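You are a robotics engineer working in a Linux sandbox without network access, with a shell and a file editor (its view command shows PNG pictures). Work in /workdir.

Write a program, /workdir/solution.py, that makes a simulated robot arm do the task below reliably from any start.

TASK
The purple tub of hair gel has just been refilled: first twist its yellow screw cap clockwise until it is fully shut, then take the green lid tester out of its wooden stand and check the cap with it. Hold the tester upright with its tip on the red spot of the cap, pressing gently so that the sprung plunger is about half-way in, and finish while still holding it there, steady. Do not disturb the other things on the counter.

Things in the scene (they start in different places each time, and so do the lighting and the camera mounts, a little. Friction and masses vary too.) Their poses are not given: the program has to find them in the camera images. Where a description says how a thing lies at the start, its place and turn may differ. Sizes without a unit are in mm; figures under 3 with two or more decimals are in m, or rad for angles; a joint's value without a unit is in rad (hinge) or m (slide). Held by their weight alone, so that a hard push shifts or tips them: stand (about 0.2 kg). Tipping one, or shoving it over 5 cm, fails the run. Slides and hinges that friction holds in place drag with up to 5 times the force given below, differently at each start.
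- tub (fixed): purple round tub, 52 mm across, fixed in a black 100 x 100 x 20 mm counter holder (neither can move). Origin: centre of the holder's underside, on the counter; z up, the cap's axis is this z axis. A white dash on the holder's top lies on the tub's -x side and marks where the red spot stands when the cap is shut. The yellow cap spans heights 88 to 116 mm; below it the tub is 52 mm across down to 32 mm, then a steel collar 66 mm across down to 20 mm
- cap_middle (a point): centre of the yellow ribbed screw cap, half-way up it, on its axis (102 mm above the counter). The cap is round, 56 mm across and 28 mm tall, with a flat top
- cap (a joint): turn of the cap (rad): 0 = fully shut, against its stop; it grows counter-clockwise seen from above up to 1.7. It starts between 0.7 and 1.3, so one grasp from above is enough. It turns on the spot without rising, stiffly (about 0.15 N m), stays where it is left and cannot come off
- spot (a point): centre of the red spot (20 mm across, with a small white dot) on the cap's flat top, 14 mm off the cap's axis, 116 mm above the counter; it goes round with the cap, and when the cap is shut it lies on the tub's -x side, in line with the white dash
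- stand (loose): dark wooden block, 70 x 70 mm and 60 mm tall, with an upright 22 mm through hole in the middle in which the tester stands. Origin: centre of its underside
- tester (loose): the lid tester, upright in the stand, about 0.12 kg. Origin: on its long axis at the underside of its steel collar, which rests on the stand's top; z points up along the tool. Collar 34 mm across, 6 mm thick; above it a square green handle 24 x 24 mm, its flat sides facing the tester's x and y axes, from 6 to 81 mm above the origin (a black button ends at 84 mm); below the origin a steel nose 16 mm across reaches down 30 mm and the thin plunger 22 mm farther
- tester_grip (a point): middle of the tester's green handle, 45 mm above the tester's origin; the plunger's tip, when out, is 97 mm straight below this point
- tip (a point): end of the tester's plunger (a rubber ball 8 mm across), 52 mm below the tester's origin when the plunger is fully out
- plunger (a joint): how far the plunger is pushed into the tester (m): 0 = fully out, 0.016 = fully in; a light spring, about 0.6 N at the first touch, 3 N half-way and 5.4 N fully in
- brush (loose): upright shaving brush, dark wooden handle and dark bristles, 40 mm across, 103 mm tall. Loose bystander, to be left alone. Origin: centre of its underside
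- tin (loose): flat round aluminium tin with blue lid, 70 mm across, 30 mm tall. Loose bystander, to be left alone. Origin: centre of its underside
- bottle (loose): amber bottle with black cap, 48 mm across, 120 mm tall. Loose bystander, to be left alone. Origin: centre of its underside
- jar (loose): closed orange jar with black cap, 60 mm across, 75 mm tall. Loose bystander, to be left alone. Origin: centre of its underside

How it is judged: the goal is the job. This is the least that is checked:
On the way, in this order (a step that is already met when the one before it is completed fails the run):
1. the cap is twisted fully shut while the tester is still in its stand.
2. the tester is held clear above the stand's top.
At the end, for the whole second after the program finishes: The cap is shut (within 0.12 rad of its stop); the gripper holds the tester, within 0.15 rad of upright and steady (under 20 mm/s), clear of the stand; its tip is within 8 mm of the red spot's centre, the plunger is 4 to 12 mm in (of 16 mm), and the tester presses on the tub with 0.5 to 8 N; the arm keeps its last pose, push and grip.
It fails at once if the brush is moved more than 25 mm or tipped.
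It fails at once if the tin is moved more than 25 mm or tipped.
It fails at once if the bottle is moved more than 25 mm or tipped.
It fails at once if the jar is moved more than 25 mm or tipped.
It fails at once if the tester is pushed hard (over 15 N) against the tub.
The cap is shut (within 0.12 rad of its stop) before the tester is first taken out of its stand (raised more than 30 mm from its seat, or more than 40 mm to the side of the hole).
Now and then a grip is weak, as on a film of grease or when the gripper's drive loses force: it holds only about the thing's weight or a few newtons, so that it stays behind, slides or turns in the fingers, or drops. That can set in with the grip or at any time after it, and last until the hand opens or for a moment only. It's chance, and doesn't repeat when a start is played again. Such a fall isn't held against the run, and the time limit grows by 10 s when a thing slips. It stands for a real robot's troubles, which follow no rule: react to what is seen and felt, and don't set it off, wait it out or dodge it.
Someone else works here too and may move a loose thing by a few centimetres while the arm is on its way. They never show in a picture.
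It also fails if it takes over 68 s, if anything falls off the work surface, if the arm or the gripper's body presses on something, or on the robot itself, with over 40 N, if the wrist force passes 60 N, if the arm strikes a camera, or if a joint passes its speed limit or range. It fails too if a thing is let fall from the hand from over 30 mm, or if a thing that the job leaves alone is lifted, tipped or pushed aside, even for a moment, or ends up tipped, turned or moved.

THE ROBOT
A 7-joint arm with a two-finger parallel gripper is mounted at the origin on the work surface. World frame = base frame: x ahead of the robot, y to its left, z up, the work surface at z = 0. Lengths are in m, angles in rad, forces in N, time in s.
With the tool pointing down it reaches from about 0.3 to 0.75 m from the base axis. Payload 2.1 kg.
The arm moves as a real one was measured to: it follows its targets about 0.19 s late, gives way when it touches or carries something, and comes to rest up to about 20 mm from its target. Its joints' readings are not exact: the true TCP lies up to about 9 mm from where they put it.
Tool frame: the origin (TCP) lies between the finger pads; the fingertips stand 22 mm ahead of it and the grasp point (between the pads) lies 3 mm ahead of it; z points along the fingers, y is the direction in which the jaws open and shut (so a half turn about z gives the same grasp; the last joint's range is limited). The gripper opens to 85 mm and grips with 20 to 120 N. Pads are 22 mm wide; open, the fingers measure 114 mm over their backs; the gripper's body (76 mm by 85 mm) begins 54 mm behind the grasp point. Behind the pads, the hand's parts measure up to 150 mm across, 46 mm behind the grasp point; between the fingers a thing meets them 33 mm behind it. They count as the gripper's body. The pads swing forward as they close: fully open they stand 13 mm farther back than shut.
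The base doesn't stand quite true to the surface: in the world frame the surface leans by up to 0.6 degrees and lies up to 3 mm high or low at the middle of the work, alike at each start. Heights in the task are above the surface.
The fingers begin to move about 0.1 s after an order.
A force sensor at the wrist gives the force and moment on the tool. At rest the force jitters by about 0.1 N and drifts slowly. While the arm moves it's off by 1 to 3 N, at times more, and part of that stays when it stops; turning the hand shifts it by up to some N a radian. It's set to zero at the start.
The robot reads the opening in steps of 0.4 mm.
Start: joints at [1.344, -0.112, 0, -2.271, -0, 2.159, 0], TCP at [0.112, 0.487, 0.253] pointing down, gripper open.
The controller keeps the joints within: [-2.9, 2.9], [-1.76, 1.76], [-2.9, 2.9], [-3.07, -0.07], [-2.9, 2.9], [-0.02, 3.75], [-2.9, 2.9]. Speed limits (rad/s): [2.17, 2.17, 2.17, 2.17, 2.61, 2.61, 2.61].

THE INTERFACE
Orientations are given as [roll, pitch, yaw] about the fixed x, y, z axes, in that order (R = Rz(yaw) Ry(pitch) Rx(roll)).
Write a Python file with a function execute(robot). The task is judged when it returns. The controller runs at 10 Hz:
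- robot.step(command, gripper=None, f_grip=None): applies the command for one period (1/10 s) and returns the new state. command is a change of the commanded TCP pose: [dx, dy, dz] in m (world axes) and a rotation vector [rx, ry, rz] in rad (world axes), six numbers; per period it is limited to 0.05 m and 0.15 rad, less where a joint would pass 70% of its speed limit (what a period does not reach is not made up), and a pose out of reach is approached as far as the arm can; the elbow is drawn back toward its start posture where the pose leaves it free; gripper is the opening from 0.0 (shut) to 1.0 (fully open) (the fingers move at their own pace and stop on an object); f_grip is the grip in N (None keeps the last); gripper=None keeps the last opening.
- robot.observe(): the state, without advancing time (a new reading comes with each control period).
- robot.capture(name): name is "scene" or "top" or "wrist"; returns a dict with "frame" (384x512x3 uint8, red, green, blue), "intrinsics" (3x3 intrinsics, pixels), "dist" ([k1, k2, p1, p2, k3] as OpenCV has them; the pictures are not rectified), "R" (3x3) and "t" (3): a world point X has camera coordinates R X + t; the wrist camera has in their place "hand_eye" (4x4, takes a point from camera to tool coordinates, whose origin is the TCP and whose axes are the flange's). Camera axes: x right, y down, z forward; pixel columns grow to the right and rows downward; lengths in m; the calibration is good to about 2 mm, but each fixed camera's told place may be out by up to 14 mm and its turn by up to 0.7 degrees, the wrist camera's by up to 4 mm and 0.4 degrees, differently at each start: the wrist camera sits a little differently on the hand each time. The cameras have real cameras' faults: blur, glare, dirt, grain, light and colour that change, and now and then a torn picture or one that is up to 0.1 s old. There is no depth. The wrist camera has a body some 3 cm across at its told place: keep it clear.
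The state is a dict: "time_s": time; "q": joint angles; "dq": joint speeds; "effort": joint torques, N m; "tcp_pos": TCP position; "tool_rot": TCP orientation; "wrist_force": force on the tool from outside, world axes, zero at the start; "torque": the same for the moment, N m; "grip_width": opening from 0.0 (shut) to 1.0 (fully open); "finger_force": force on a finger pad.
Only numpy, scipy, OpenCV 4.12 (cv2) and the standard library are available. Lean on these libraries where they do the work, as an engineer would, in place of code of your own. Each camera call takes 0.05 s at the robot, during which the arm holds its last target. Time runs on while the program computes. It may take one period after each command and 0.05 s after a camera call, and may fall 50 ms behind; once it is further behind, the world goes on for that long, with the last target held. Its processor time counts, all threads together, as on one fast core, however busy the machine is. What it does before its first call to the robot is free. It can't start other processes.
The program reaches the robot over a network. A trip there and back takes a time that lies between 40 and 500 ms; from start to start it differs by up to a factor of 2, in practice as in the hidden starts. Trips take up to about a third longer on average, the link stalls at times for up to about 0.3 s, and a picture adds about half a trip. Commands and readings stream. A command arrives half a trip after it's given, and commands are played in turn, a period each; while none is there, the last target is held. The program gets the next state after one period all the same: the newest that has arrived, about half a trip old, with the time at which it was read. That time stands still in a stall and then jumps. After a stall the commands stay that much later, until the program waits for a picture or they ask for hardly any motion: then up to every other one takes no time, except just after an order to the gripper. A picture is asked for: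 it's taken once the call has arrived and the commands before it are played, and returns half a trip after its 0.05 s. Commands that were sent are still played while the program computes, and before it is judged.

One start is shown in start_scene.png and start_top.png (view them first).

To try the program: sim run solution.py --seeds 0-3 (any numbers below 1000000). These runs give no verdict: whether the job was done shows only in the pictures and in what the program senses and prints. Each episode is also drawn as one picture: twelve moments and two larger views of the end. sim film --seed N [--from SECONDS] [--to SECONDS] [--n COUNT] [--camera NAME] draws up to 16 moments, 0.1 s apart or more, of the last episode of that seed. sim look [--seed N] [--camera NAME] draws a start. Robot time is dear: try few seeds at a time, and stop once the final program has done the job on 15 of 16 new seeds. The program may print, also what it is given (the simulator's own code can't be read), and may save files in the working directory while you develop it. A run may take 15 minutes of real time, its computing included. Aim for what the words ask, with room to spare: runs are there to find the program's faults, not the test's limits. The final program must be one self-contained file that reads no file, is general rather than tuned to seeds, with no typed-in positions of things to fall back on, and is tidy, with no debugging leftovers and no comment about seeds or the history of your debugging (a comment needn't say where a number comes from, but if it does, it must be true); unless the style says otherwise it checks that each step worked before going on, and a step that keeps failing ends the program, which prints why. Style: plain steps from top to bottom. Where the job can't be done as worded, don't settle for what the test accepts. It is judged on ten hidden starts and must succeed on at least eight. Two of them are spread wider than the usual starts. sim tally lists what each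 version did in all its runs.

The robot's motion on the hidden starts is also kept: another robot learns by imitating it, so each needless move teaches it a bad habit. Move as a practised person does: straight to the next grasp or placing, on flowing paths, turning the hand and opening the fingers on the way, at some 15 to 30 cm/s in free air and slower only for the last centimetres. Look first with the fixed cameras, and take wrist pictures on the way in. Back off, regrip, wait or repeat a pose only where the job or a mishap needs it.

View /workdir/start_scene.png

View /workdir/start_top.png

```bash
cd /workdir; ls -la; sim --help; sim run --help; sim look --help; sim film --help; python3 -V; nproc
```

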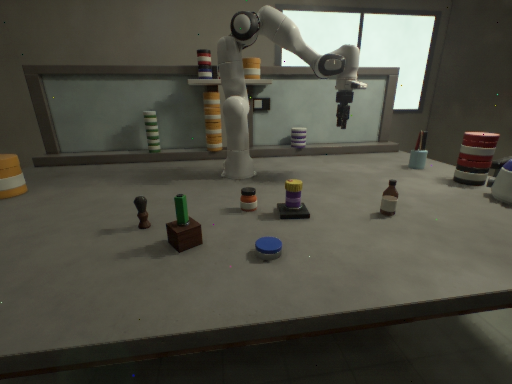

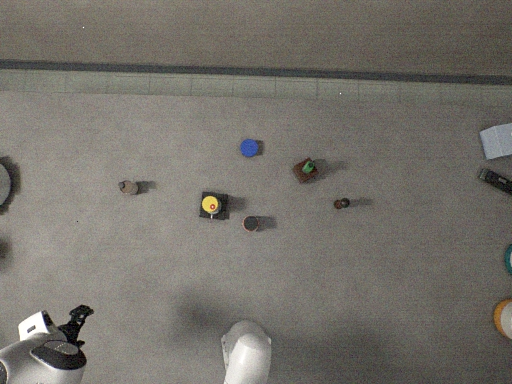

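```text
total 592
drwxr-xr-x  3 agent agent   4096 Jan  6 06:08 .
drwxr-xr-x 23 root  root    4096 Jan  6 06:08 ..
drwxr-xr-x  2 agent agent   4096 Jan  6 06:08 pics
-rw-r--r--  1 agent agent 217860 Jan  1  1970 start_scene.png
-rw-r--r--  1 agent agent 369139 Jan  1  1970 start_top.png
usage: sim [-h] {run,look,film,tally} ...

positional arguments:
  {run,look,film,tally}

options:
  -h, --help            show this help message and exit
usage: sim run [-h] [--seeds SEEDS] [--film] program

positional arguments:
  program

options:
  -h, --help     show this help message and exit
  --seeds SEEDS
  --film
usage: sim look [-h] [--seed SEED] [--camera CAMERA]

options:
  -h, --help       show this help message and exit
  --seed SEED
  --camera CAMERA
usage: sim film [-h] [--seed SEED] [--from START] [--to STOP] [--n N]
                [--camera CAMERA]

options:
  -h, --help       show this help message and exit
  --seed SEED
  --from START
  --to STOP
  --n N
  --camera CAMERA
Python 3.13.15
4
```

```bash
cd /workdir; for s in 0 1 2; do sim look --seed $s; done; sim look --seed 0 --camera wrist; ls pics; python3 -c "import cv2, scipy, numpy; print(cv2.__version__, scipy.__version__, numpy.__version__)"; python3 -c "import matplotlib; print('mpl')"; sim tally
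```

```text
picture: /workdir/pics/look_1.png
picture: /workdir/pics/look_2.png
picture: /workdir/pics/look_3.png
picture: /workdir/pics/look_4.png
look_1.png
look_2.png
look_3.png
look_4.png
4.12.0 1.16.1 2.3.5
no runs yet
Traceback (most recent call last):
  File "<string>", line 1, in <module>
    import matplotlib; print('mpl')
    ^^^^^^^^^^^^^^^^^
ModuleNotFoundError: No module named 'matplotlib'
```

View /workdir/pics/look_1.png

View /workdir/pics/look_2.png

View /workdir/pics/look_3.png

View /workdir/pics/look_4.png

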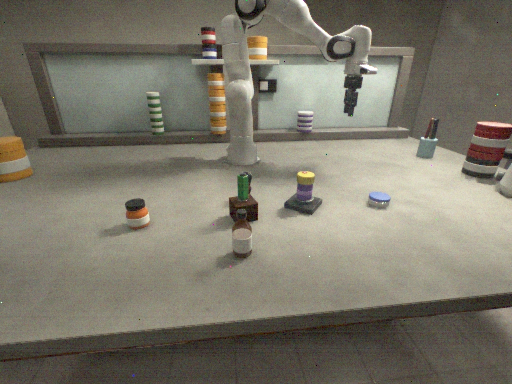

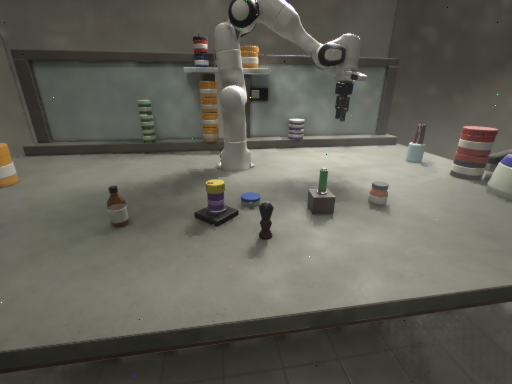

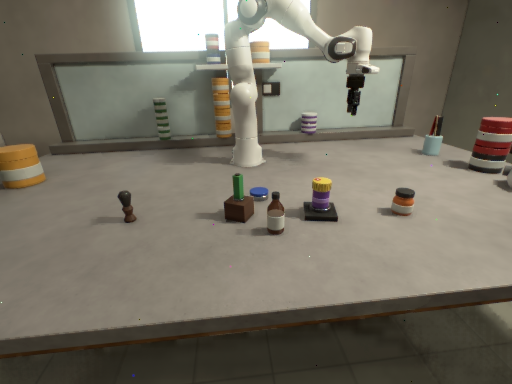

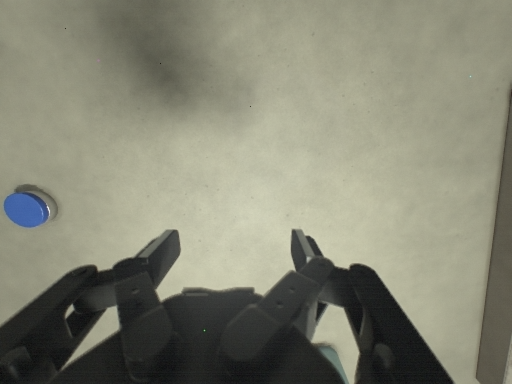

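```bash
cd /workdir; mkdir -p dev data; cat > dev/probe.py <<'EOF'
import pickle, time, numpy as np, os
def execute(robot):
    s=robot.observe()
    print(s)
    d={'s':s}
    for n in ['top','scene','wrist']:
        c=robot.capture(n); d[n]=c
        print(n,{k:(np.round(v,4).tolist() if k!='frame' else v.shape) for k,v in c.items()}, robot.observe()['time_s'])
    k=len(os.listdir('/workdir/data'))
    pickle.dump(d,open('/workdir/data/p_%d.pkl'%(time.time()*1000),'wb'))
EOF
sim run dev/probe.py --seeds 0-1; ls data pics
```

```text
seed 0: ran (1.77 s)
  peaks (forces smoothed over 0.04 s; joint_speed as a share of its limit): {'wrist_N': 0.03, 'joint_speed': 0.0}
  printed:
    {'time_s': 0.0, 'q': array([ 1.34399794e+00, -1.07836765e-01,  3.63459190e-06, -2.26998255e+00,
           -3.17225204e-06,  2.15917953e+00,  3.77999072e-06]), 'dq': array([-2.17254678e-03, -8.91264375e-04, -1.61794981e-03,  9.00530326e-05,
            1.06853074e-03,  3.25473518e-03,  4.59553890e-04]), 'effort': array([ 1.45763797e-01, -2.65649564e+01,  1.08221294e-01,  2.26669542e+01,
            5.80534276e-01,  2.51433795e+00,  2.12913124e-02]), 'tcp_pos': array([0.11243469, 0.48722358, 0.25180142]), 'tool_rot': array([3.14158962e+00, 2.96626262e-03, 1.34399954e+00]), 'wrist_force': array([0., 0., 0.]), 'torque': array([-0.00177499, -0.00114813, -0.00266987]), 'finger_force': 0.0, 'grip_width': 0.9988875878220139}
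    top {'frame': (384, 512, 3), 'intrinsics': [[313.136, 0.0, 255.148], [0.0, 312.776, 190.724], [0.0, 0.0, 1.0]], 'dist': [-0.0547, 0.0615, 0.0004, 0.0008, -0.0205], 'R': [[-0.013, -0.9999, 0.0074], [-0.9924, 0.012, -0.1228], [0.1227, -0.0089, -0.9924]], 't': [-0.0048, 0.5814, 1.1693]} 0.1167
    scene {'frame': (384, 512, 3), 'intrinsics': [[262.3644, 0.0, 255.5], [0.0, 262.3644, 191.5], [0.0, 0.0, 1.0]], 'dist': [-0.0058, 0.0002, 0.0, 0.0, 0.0], 'R': [[0.1252, 0.9921, 0.0053], [0.4083, -0.0467, -0.9116], [-0.9042, 0.1163, -0.411]], 't': [-0.0715, -0.1381, 1.3512]} 0.25
    wrist {'frame': (384, 512, 3), 'intrinsics': [[186.9264, 0.0, 258.9351], [0.0, 186.5152, 195.0743], [0.0, 0.0, 1.0]], 'dist': [0.0, 0.0, 0.0, 0.0, 0.0], 'hand_eye': [[-0.001, 0.9608, 0.2772, -0.071], [-1.0, -0.001, 0.0001, -0.0207], [0.0003, -0.2772, 0.9608, -0.1203], [0.0, 0.0, 0.0, 1.0]]} 0.4417
seed 1: ran (1.73 s)
  peaks (forces smoothed over 0.04 s; joint_speed as a share of its limit): {'wrist_N': 0.03, 'joint_speed': 0.0}
  printed:
    {'time_s': 0.0, 'q': array([ 1.34400031e+00, -1.07834594e-01,  3.31621450e-07, -2.26998491e+00,
           -2.50320284e-06,  2.15918579e+00, -9.01361983e-07]), 'dq': array([-1.85275367e-03, -7.91043725e-05,  2.55437244e-03,  1.98193340e-03,
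            1.34304330e-03,  1.59475927e-03,  1.08608688e-03]), 'effort': array([ 1.51640732e-01, -2.65212264e+01,  1.29243888e-01,  2.27190099e+01,
            6.19488386e-01,  2.53113333e+00,  2.06066185e-02]), 'tcp_pos': array([0.11243511, 0.48722399, 0.25179981]), 'tool_rot': array([3.14159054e+00, 2.96452608e-03, 1.34400293e+00]), 'wrist_force': array([0., 0., 0.]), 'torque': array([ 0.00263465, -0.00602797,  0.00178343]), 'finger_force': 0.0, 'grip_width': 0.9988875878220139}
    top {'frame': (384, 512, 3), 'intrinsics': [[313.136, 0.0, 255.148], [0.0, 312.776, 190.724], [0.0, 0.0, 1.0]], 'dist': [-0.0547, 0.0615, 0.0004, 0.0008, -0.0205], 'R': [[-0.0197, -0.9998, -0.0025], [-0.991, 0.0199, -0.1326], [0.1326, -0.0001, -0.9912]], 't': [0.0235, 0.5672, 1.1815]} 0.1083
    scene {'frame': (384, 512, 3), 'intrinsics': [[262.3644, 0.0, 255.5], [0.0, 262.3644, 191.5], [0.0, 0.0, 1.0]], 'dist': [-0.0058, 0.0002, 0.0, 0.0, 0.0], 'R': [[0.16, 0.9871, 0.0074], [0.3751, -0.0539, -0.9254], [-0.9131, 0.1508, -0.3789]], 't': [-0.0991, -0.136, 1.3435]} 0.25
    wrist {'frame': (384, 512, 3), 'intrinsics': [[186.9264, 0.0, 258.9351], [0.0, 186.5152, 195.0743], [0.0, 0.0, 1.0]], 'dist': [0.0, 0.0, 0.0, 0.0, 0.0], 'hand_eye': [[-0.001, 0.9608, 0.2772, -0.071], [-1.0, -0.001, 0.0001, -0.0207], [0.0003, -0.2772, 0.9608, -0.1203], [0.0, 0.0, 0.0, 1.0]]} 0.4083
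2 run
data:
p_1799215767979.pkl
p_1799215768207.pkl

pics:
look_1.png
look_2.png
look_3.png
look_4.png
```

```bash
cd /workdir; cat > dev/probe.py <<'EOF'
import pickle, time, numpy as np, os
def execute(robot):
    d={'s':robot.observe()}; T=[]
    for n in ['top','scene']:
        d[n]=robot.capture(n); T.append(robot.observe()['time_s'])
    print(T)
    pickle.dump(d,open('/workdir/data/p_%d.pkl'%(time.time()*1000),'wb'))
EOF
sim run dev/probe.py --seeds 2-17 | grep -A0 '\[' ; cat > dev/mont.py <<'EOF'
import pickle,glob,cv2,numpy as np
fs=sorted(glob.glob('data/p_*.pkl'))
ims=[cv2.resize(pickle.load(open(f,'rb'))['top']['frame'][110:270,100:410,::-1],None,fx=2,fy=2,interpolation=cv2.INTER_CUBIC) for f in fs]
for k in range(2):
    a=ims[9*k:9*k+9]
    cv2.imwrite(f'pics/m{k}.png',np.vstack([np.hstack(a[i:i+3]) for i in range(0,9,3)]))
EOF
python3 dev/mont.py
```

View /workdir/pics/m0.png

View /workdir/pics/m1.png

```text
    [0.2167, 0.375]
--
    [0.1167, 0.275]
--
    [0.1333, 0.2917]
--
    [0.1, 0.4583]
--
    [0.125, 0.2833]
--
    [0.1333, 0.3417]
--
    [0.125, 0.2583]
--
    [0.1167, 0.2667]
--
    [0.1083, 0.2417]
--
    [0.1333, 0.3167]
--
    [0.1083, 0.2417]
--
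    [0.1, 0.2667]
--
    [0.1333, 0.2917]
--
    [0.1333, 0.3167]
--
    [0.125, 0.275]
--
    [0.1333, 0.2917]
```

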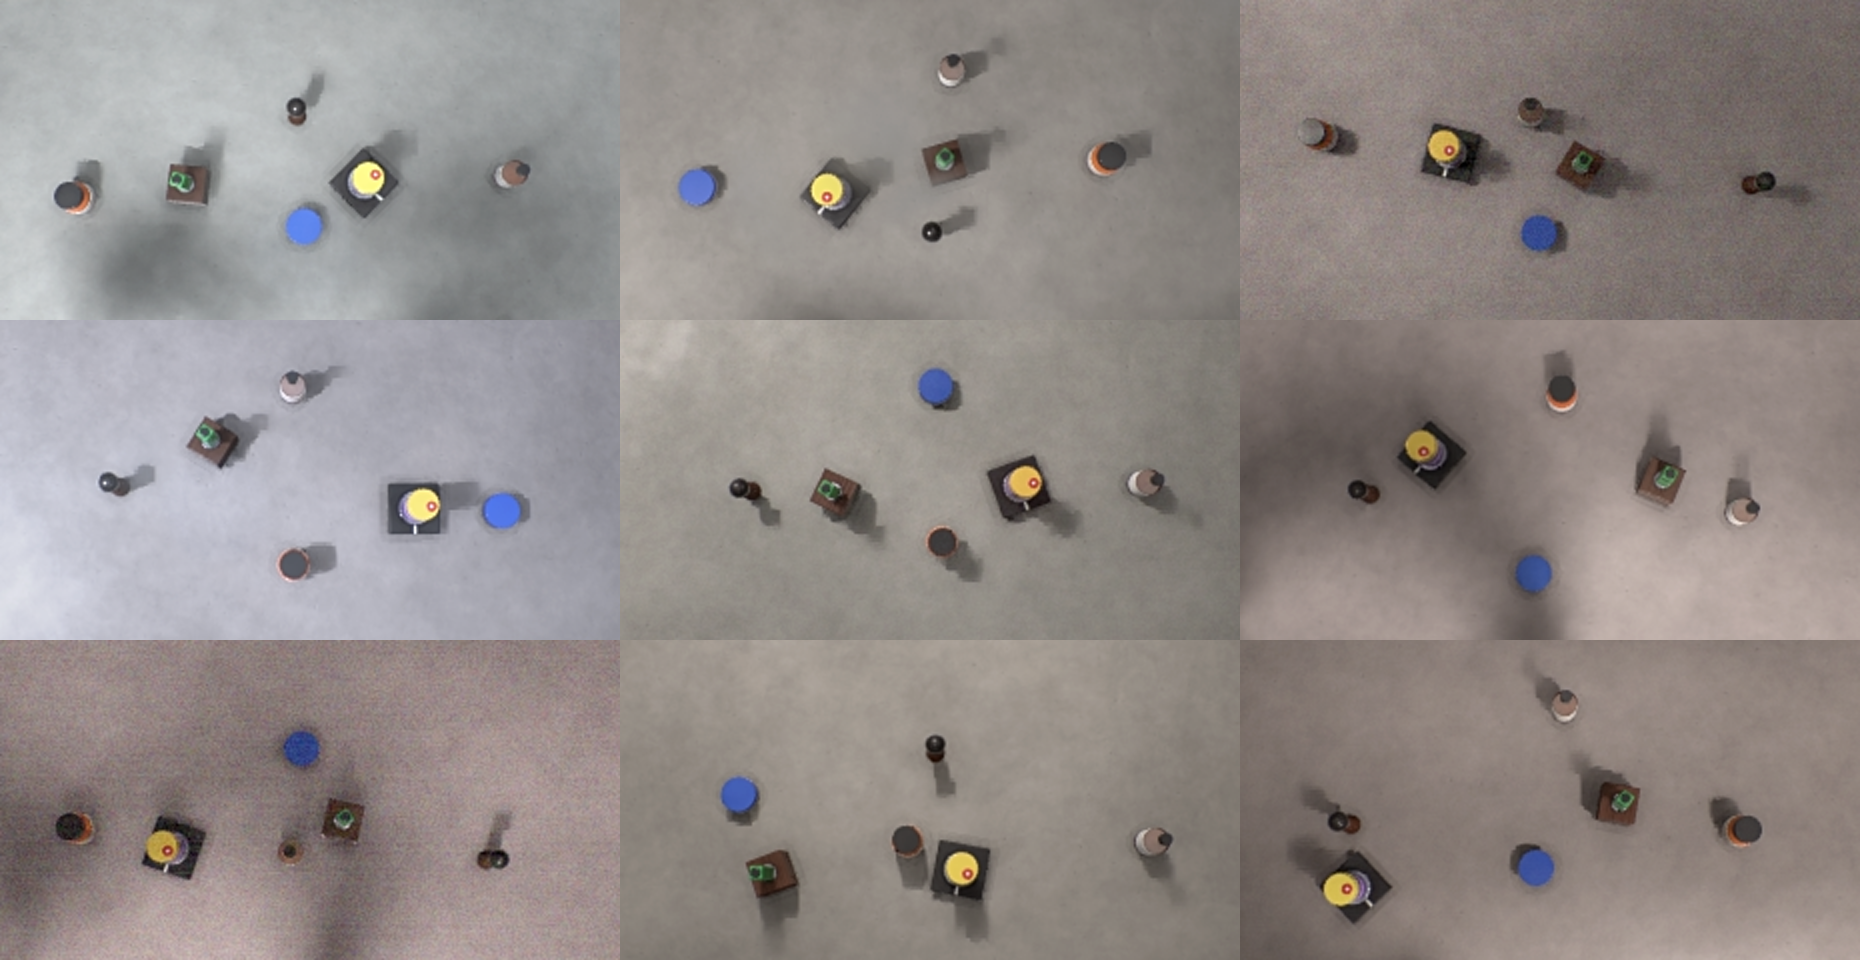

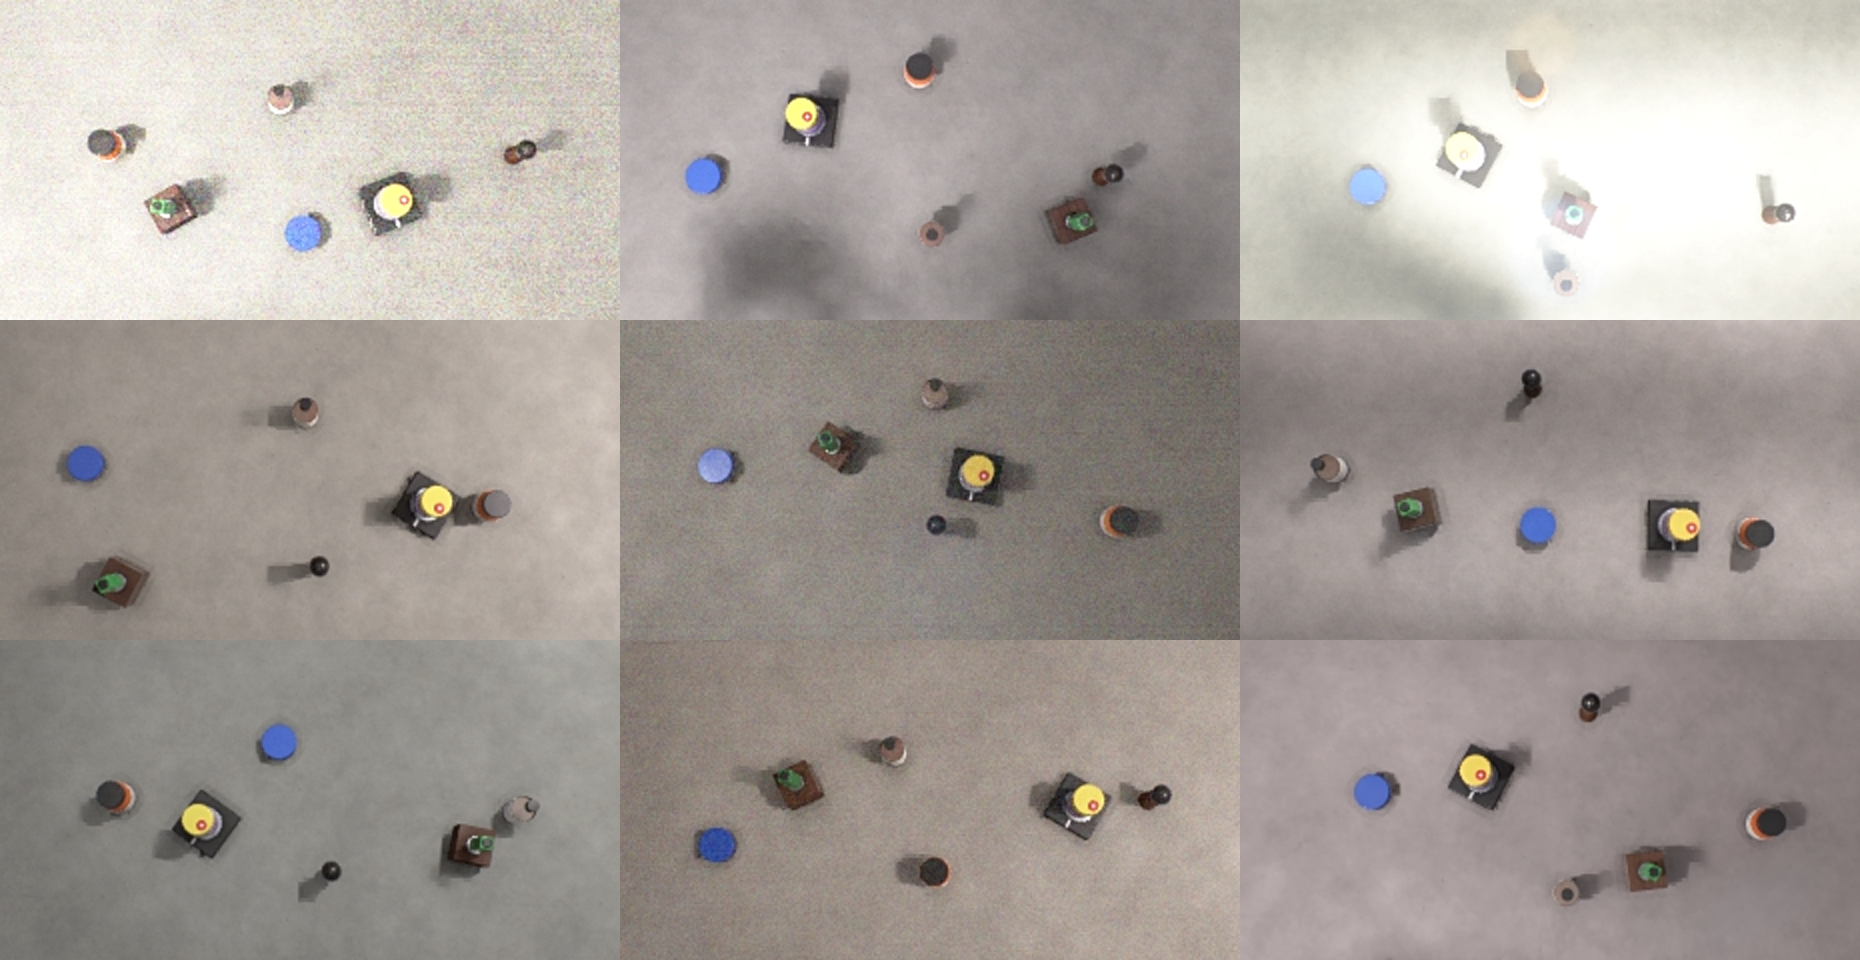

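```bash
cd /workdir; cat > dev/mont.py <<'EOF'
import pickle,glob,cv2,numpy as np
fs=sorted(glob.glob('data/p_*.pkl'))
ims=[cv2.resize(pickle.load(open(f,'rb'))['scene']['frame'][130:290,100:410,::-1],None,fx=2,fy=2,interpolation=cv2.INTER_CUBIC) for f in fs]
for k in range(2):
    a=ims[9*k:9*k+9]
    cv2.imwrite(f'pics/m{k}.png',np.vstack([np.hstack(a[i:i+3]) for i in range(0,9,3)]))
EOF
python3 dev/mont.py
```

View /workdir/pics/m0.png

View /workdir/pics/m1.png

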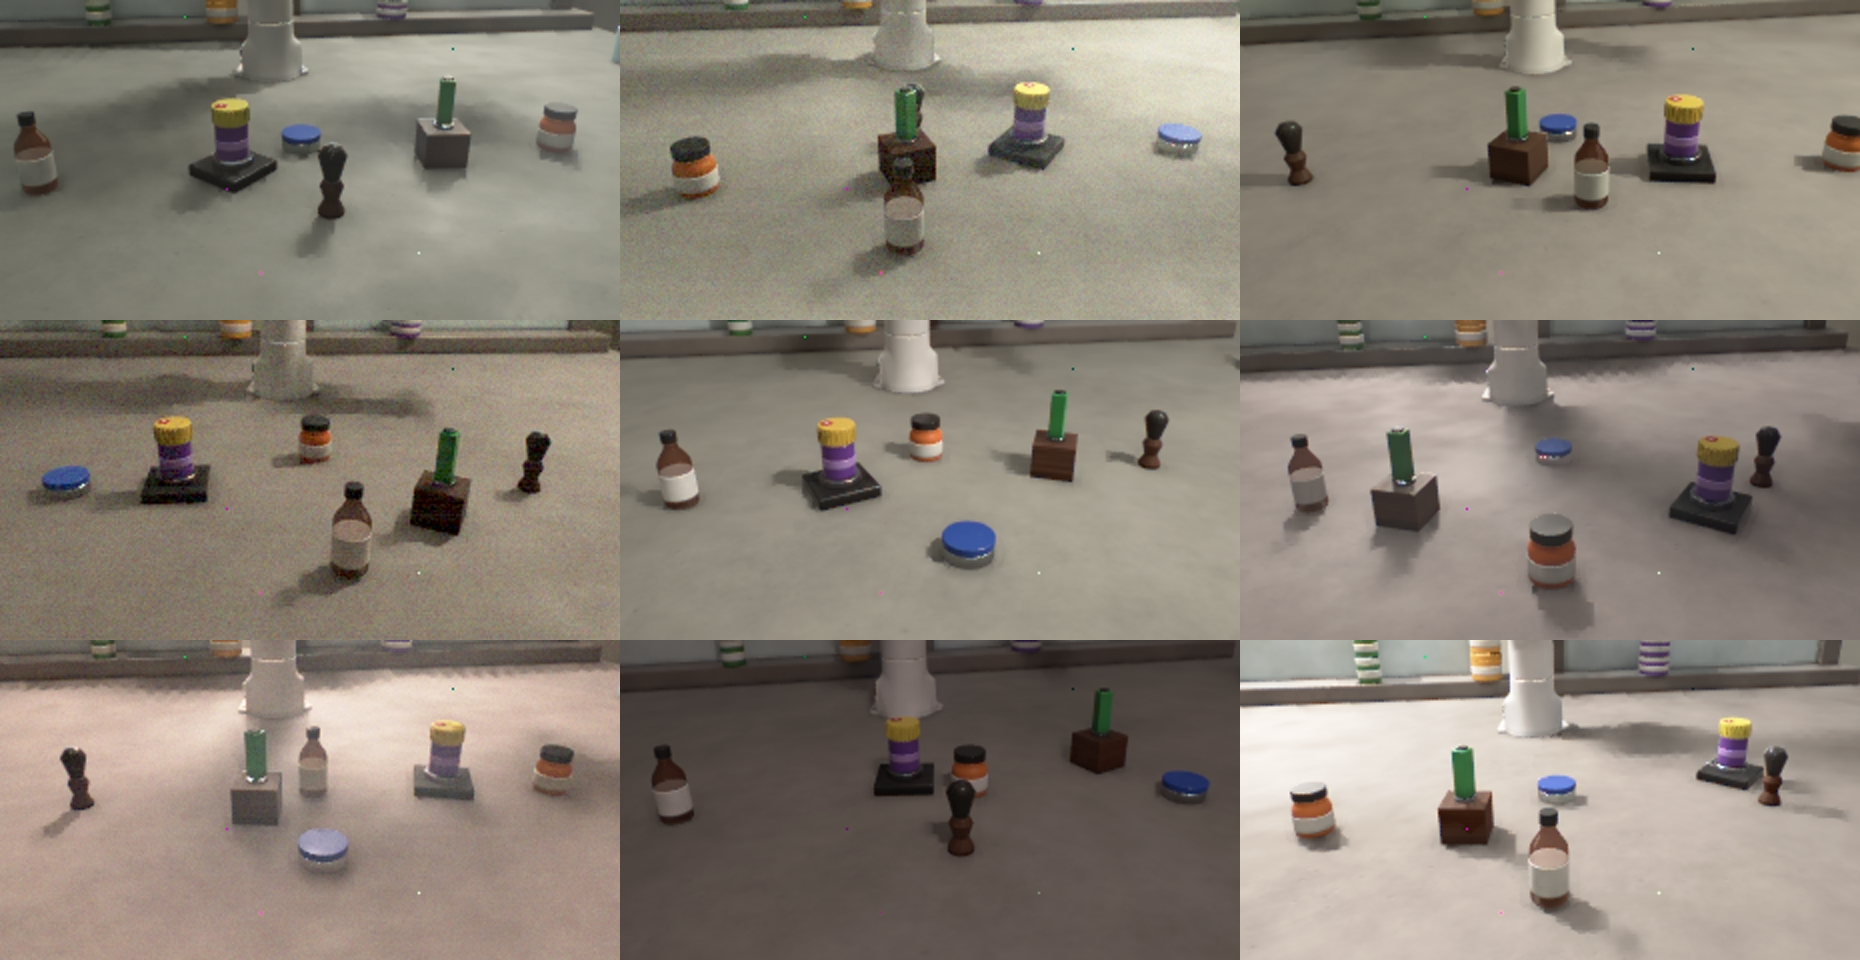

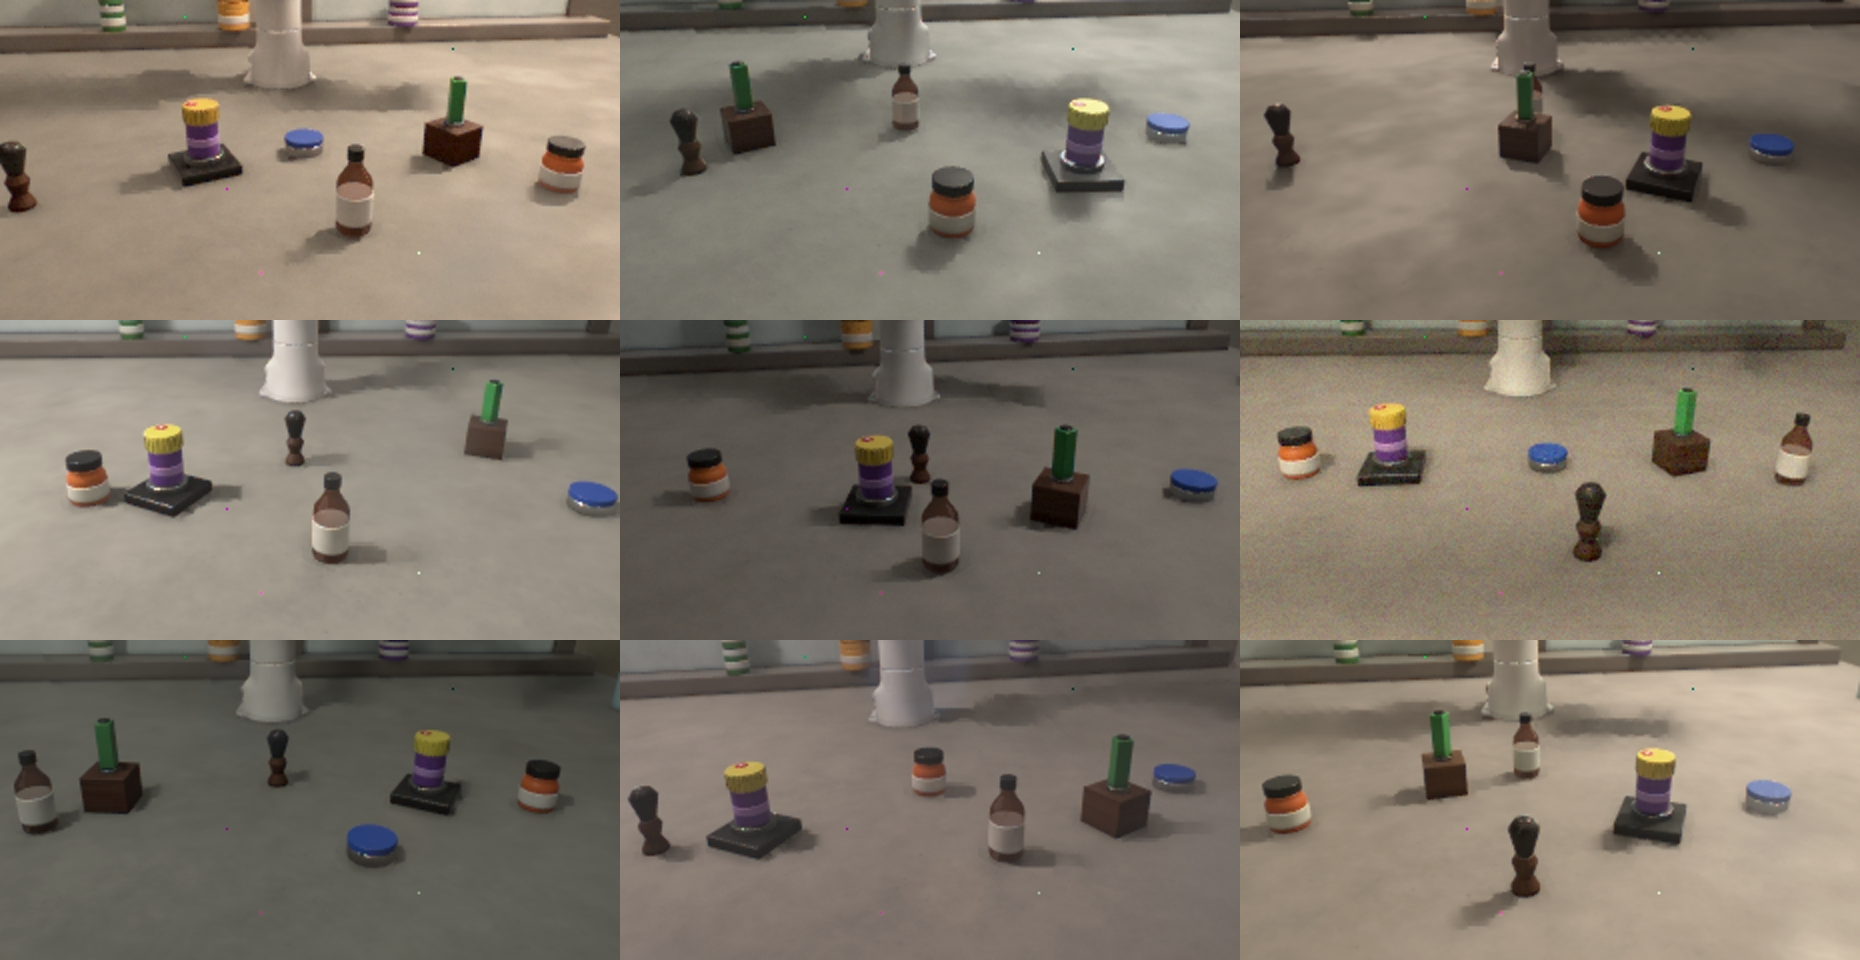

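```bash
cd /workdir; cat > dev/coarse.py <<'EOF'
import numpy as np, cv2
from scipy.spatial.transform import Rotation
class View:
    def __init__(s, shot, pos=None, rot=None):
        s.K=np.array(shot['intrinsics'],float); s.dist=np.array(shot['dist'],float)
        if 'hand_eye' in shot:
            he=np.array(shot['hand_eye']); s.R=(rot@he[:3,:3]).T; s.eye=pos+rot@he[:3,3]
        else:
            s.R=np.array(shot['R']); s.eye=-s.R.T@np.array(shot['t'])
        img=cv2.GaussianBlur(shot['frame'].astype(np.float32),(0,0),0.8)
        grey=np.median(img[::4,::4].reshape(-1,3),axis=0)
        s.img=img*(grey.mean()/grey)
    def project(s,P):
        P=np.asarray(P,float).reshape(-1,3)
        return cv2.projectPoints((P-s.eye)@s.R.T,np.zeros(3),np.zeros(3),s.K,s.dist)[0].reshape(-1,2)
    def ray(s,px):
        n=cv2.undistortPoints(np.asarray(px,float).reshape(-1,1,2),s.K,s.dist).reshape(-1,2)
        return np.c_[n,np.ones(len(n))]@s.R
    def on_plane(s,px,z):
        d=s.ray(px); return s.eye+d*((z-s.eye[2])/d[:,2:])
def yellow(img):
    r,g,b=np.moveaxis(img,-1,0); return (np.minimum(r,g)-b-0.7*np.abs(r-g))/(img.max(-1)+20)
def green(img):
    r,g,b=np.moveaxis(img,-1,0); return (g-np.maximum(r,b))/(img.max(-1)+20)
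def blobs(v,score,z,lo=0.1):
    sc=cv2.GaussianBlur(score(v.img),(0,0),1.0)
    n,lab,st,ce=cv2.connectedComponentsWithStats((sc>lo).astype(np.uint8))
    out=[]
    for i in range(1,n):
        if st[i,4]<8: continue
        m=lab==i; pk=sc[m].max(); m&=sc>pk/2
        ys,xs=np.nonzero(m); p=v.on_plane([xs.mean(),ys.mean()],z)[0]
        if p[0]>0.2 and np.hypot(*p[:2])<0.85 and (p-v.eye)@v.R[2]>0:
            out.append((sc[m].sum(),pk,m.sum(),p))
    return sorted(out,key=lambda o:-o[0])
if __name__=='__main__':
    import pickle,glob
    for f in sorted(glob.glob('data/p_*.pkl')):
        d=pickle.load(open(f,'rb'))
        for sc,z in((yellow,0.105),(green,0.105)):
            for n in('top','scene'):
                print(sc.__name__,n,[(round(float(a)),round(float(b),2),int(c),np.round(p[:2],3).tolist()) for a,b,c,p in blobs(View(d[n]),sc,z)[:3]])
        print()
EOF
python3 dev/coarse.py
```

```text
yellow top [(54, 0.38, 178, [0.529, -0.091])]
yellow scene [(55, 0.36, 189, [0.564, -0.112]), (5, 0.13, 44, [0.419, -0.735])]
green top [(10, 0.26, 57, [0.529, 0.253])]
green scene [(17, 0.18, 116, [0.56, 0.223])]

yellow top [(58, 0.43, 168, [0.531, 0.179])]
yellow scene [(38, 0.32, 160, [0.474, 0.183]), (1, 0.18, 10, [0.69, -0.023])]
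green top [(8, 0.17, 54, [0.581, -0.036])]
green scene [(50, 0.32, 202, [0.531, -0.035])]

yellow top [(47, 0.36, 171, [0.607, 0.195])]
yellow scene [(60, 0.39, 190, [0.598, 0.189])]
green top [(8, 0.22, 44, [0.58, -0.068])]
green scene [(62, 0.36, 208, [0.577, -0.062])]

yellow top [(44, 0.35, 155, [0.515, -0.209])]
yellow scene [(49, 0.37, 181, [0.508, -0.217]), (1, 0.17, 9, [0.656, 0.305])]
green top [(8, 0.21, 57, [0.649, 0.182])]
green scene [(50, 0.4, 177, [0.646, 0.177])]

yellow top [(33, 0.3, 140, [0.557, -0.163])]
yellow scene [(47, 0.31, 186, [0.566, -0.15])]
green top [(8, 0.26, 44, [0.531, 0.198])]
green scene [(44, 0.37, 146, [0.551, 0.197])]

yellow top [(46, 0.38, 154, [0.636, 0.255])]
yellow scene [(48, 0.29, 201, [0.613, 0.261])]
green top [(10, 0.22, 61, [0.576, -0.204])]
green scene [(28, 0.19, 178, [0.551, -0.213])]

yellow top [(55, 0.43, 164, [0.487, 0.258])]
yellow scene [(20, 0.23, 120, [0.486, 0.259])]
green top [(4, 0.16, 36, [0.544, -0.078])]
green scene [(5, 0.13, 47, [0.563, -0.078])]

yellow top [(56, 0.41, 177, [0.448, -0.046])]
yellow scene [(52, 0.41, 154, [0.433, -0.035])]
green top [(11, 0.31, 50, [0.425, 0.31])]
green scene [(47, 0.35, 160, [0.414, 0.331])]

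yellow top [(70, 0.46, 195, [0.401, 0.358])]
yellow scene [(40, 0.4, 121, [0.455, 0.336])]
green top [(9, 0.22, 54, [0.574, -0.156])]
green scene [(57, 0.34, 197, [0.601, -0.144])]

yellow top [(43, 0.31, 181, [0.508, -0.157])]
yellow scene [(43, 0.33, 165, [0.491, -0.156])]
green top [(7, 0.2, 49, [0.508, 0.277])]
green scene [(37, 0.38, 123, [0.477, 0.273])]

yellow top [(59, 0.34, 208, [0.632, 0.232])]
yellow scene [(52, 0.32, 208, [0.634, 0.238])]
green top [(10, 0.26, 53, [0.44, -0.286])]
green scene [(37, 0.3, 153, [0.448, -0.279])]

yellow top []
yellow scene [(80, 0.43, 225, [0.595, 0.165])]
green top []
green scene [(30, 0.27, 137, [0.466, -0.041])]

yellow top [(55, 0.43, 163, [0.536, -0.23])]
yellow scene [(65, 0.4, 193, [0.557, -0.231])]
green top [(17, 0.34, 71, [0.383, 0.359])]
green scene [(37, 0.33, 138, [0.431, 0.328])]

yellow top [(43, 0.35, 157, [0.599, -0.08])]
yellow scene [(60, 0.36, 198, [0.582, -0.083])]
green top [(5, 0.19, 37, [0.649, 0.197])]
green scene [(64, 0.37, 208, [0.643, 0.188])]

yellow top [(52, 0.41, 161, [0.476, -0.242])]
yellow scene [(51, 0.41, 156, [0.48, -0.249]), (1, 0.12, 13, [0.651, 0.212]), (1, 0.15, 9, [0.778, 0.028])]
green top [(14, 0.27, 72, [0.491, 0.258])]
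green scene [(60, 0.4, 188, [0.488, 0.247])]

yellow top [(55, 0.41, 168, [0.522, 0.232])]
yellow scene [(59, 0.43, 166, [0.536, 0.211]), (13, 0.15, 98, [0.415, -0.739])]
green top [(6, 0.25, 33, [0.483, -0.294])]
green scene [(40, 0.27, 176, [0.501, -0.297])]

yellow top [(55, 0.43, 159, [0.572, -0.288])]
yellow scene [(60, 0.35, 215, [0.609, -0.263])]
green top [(12, 0.26, 64, [0.619, 0.262])]
green scene [(38, 0.23, 212, [0.652, 0.268])]

yellow top [(53, 0.42, 160, [0.606, 0.167])]
yellow scene [(48, 0.37, 178, [0.619, 0.154])]
green top [(10, 0.23, 57, [0.422, -0.158])]
green scene [(48, 0.35, 168, [0.44, -0.167])]
```

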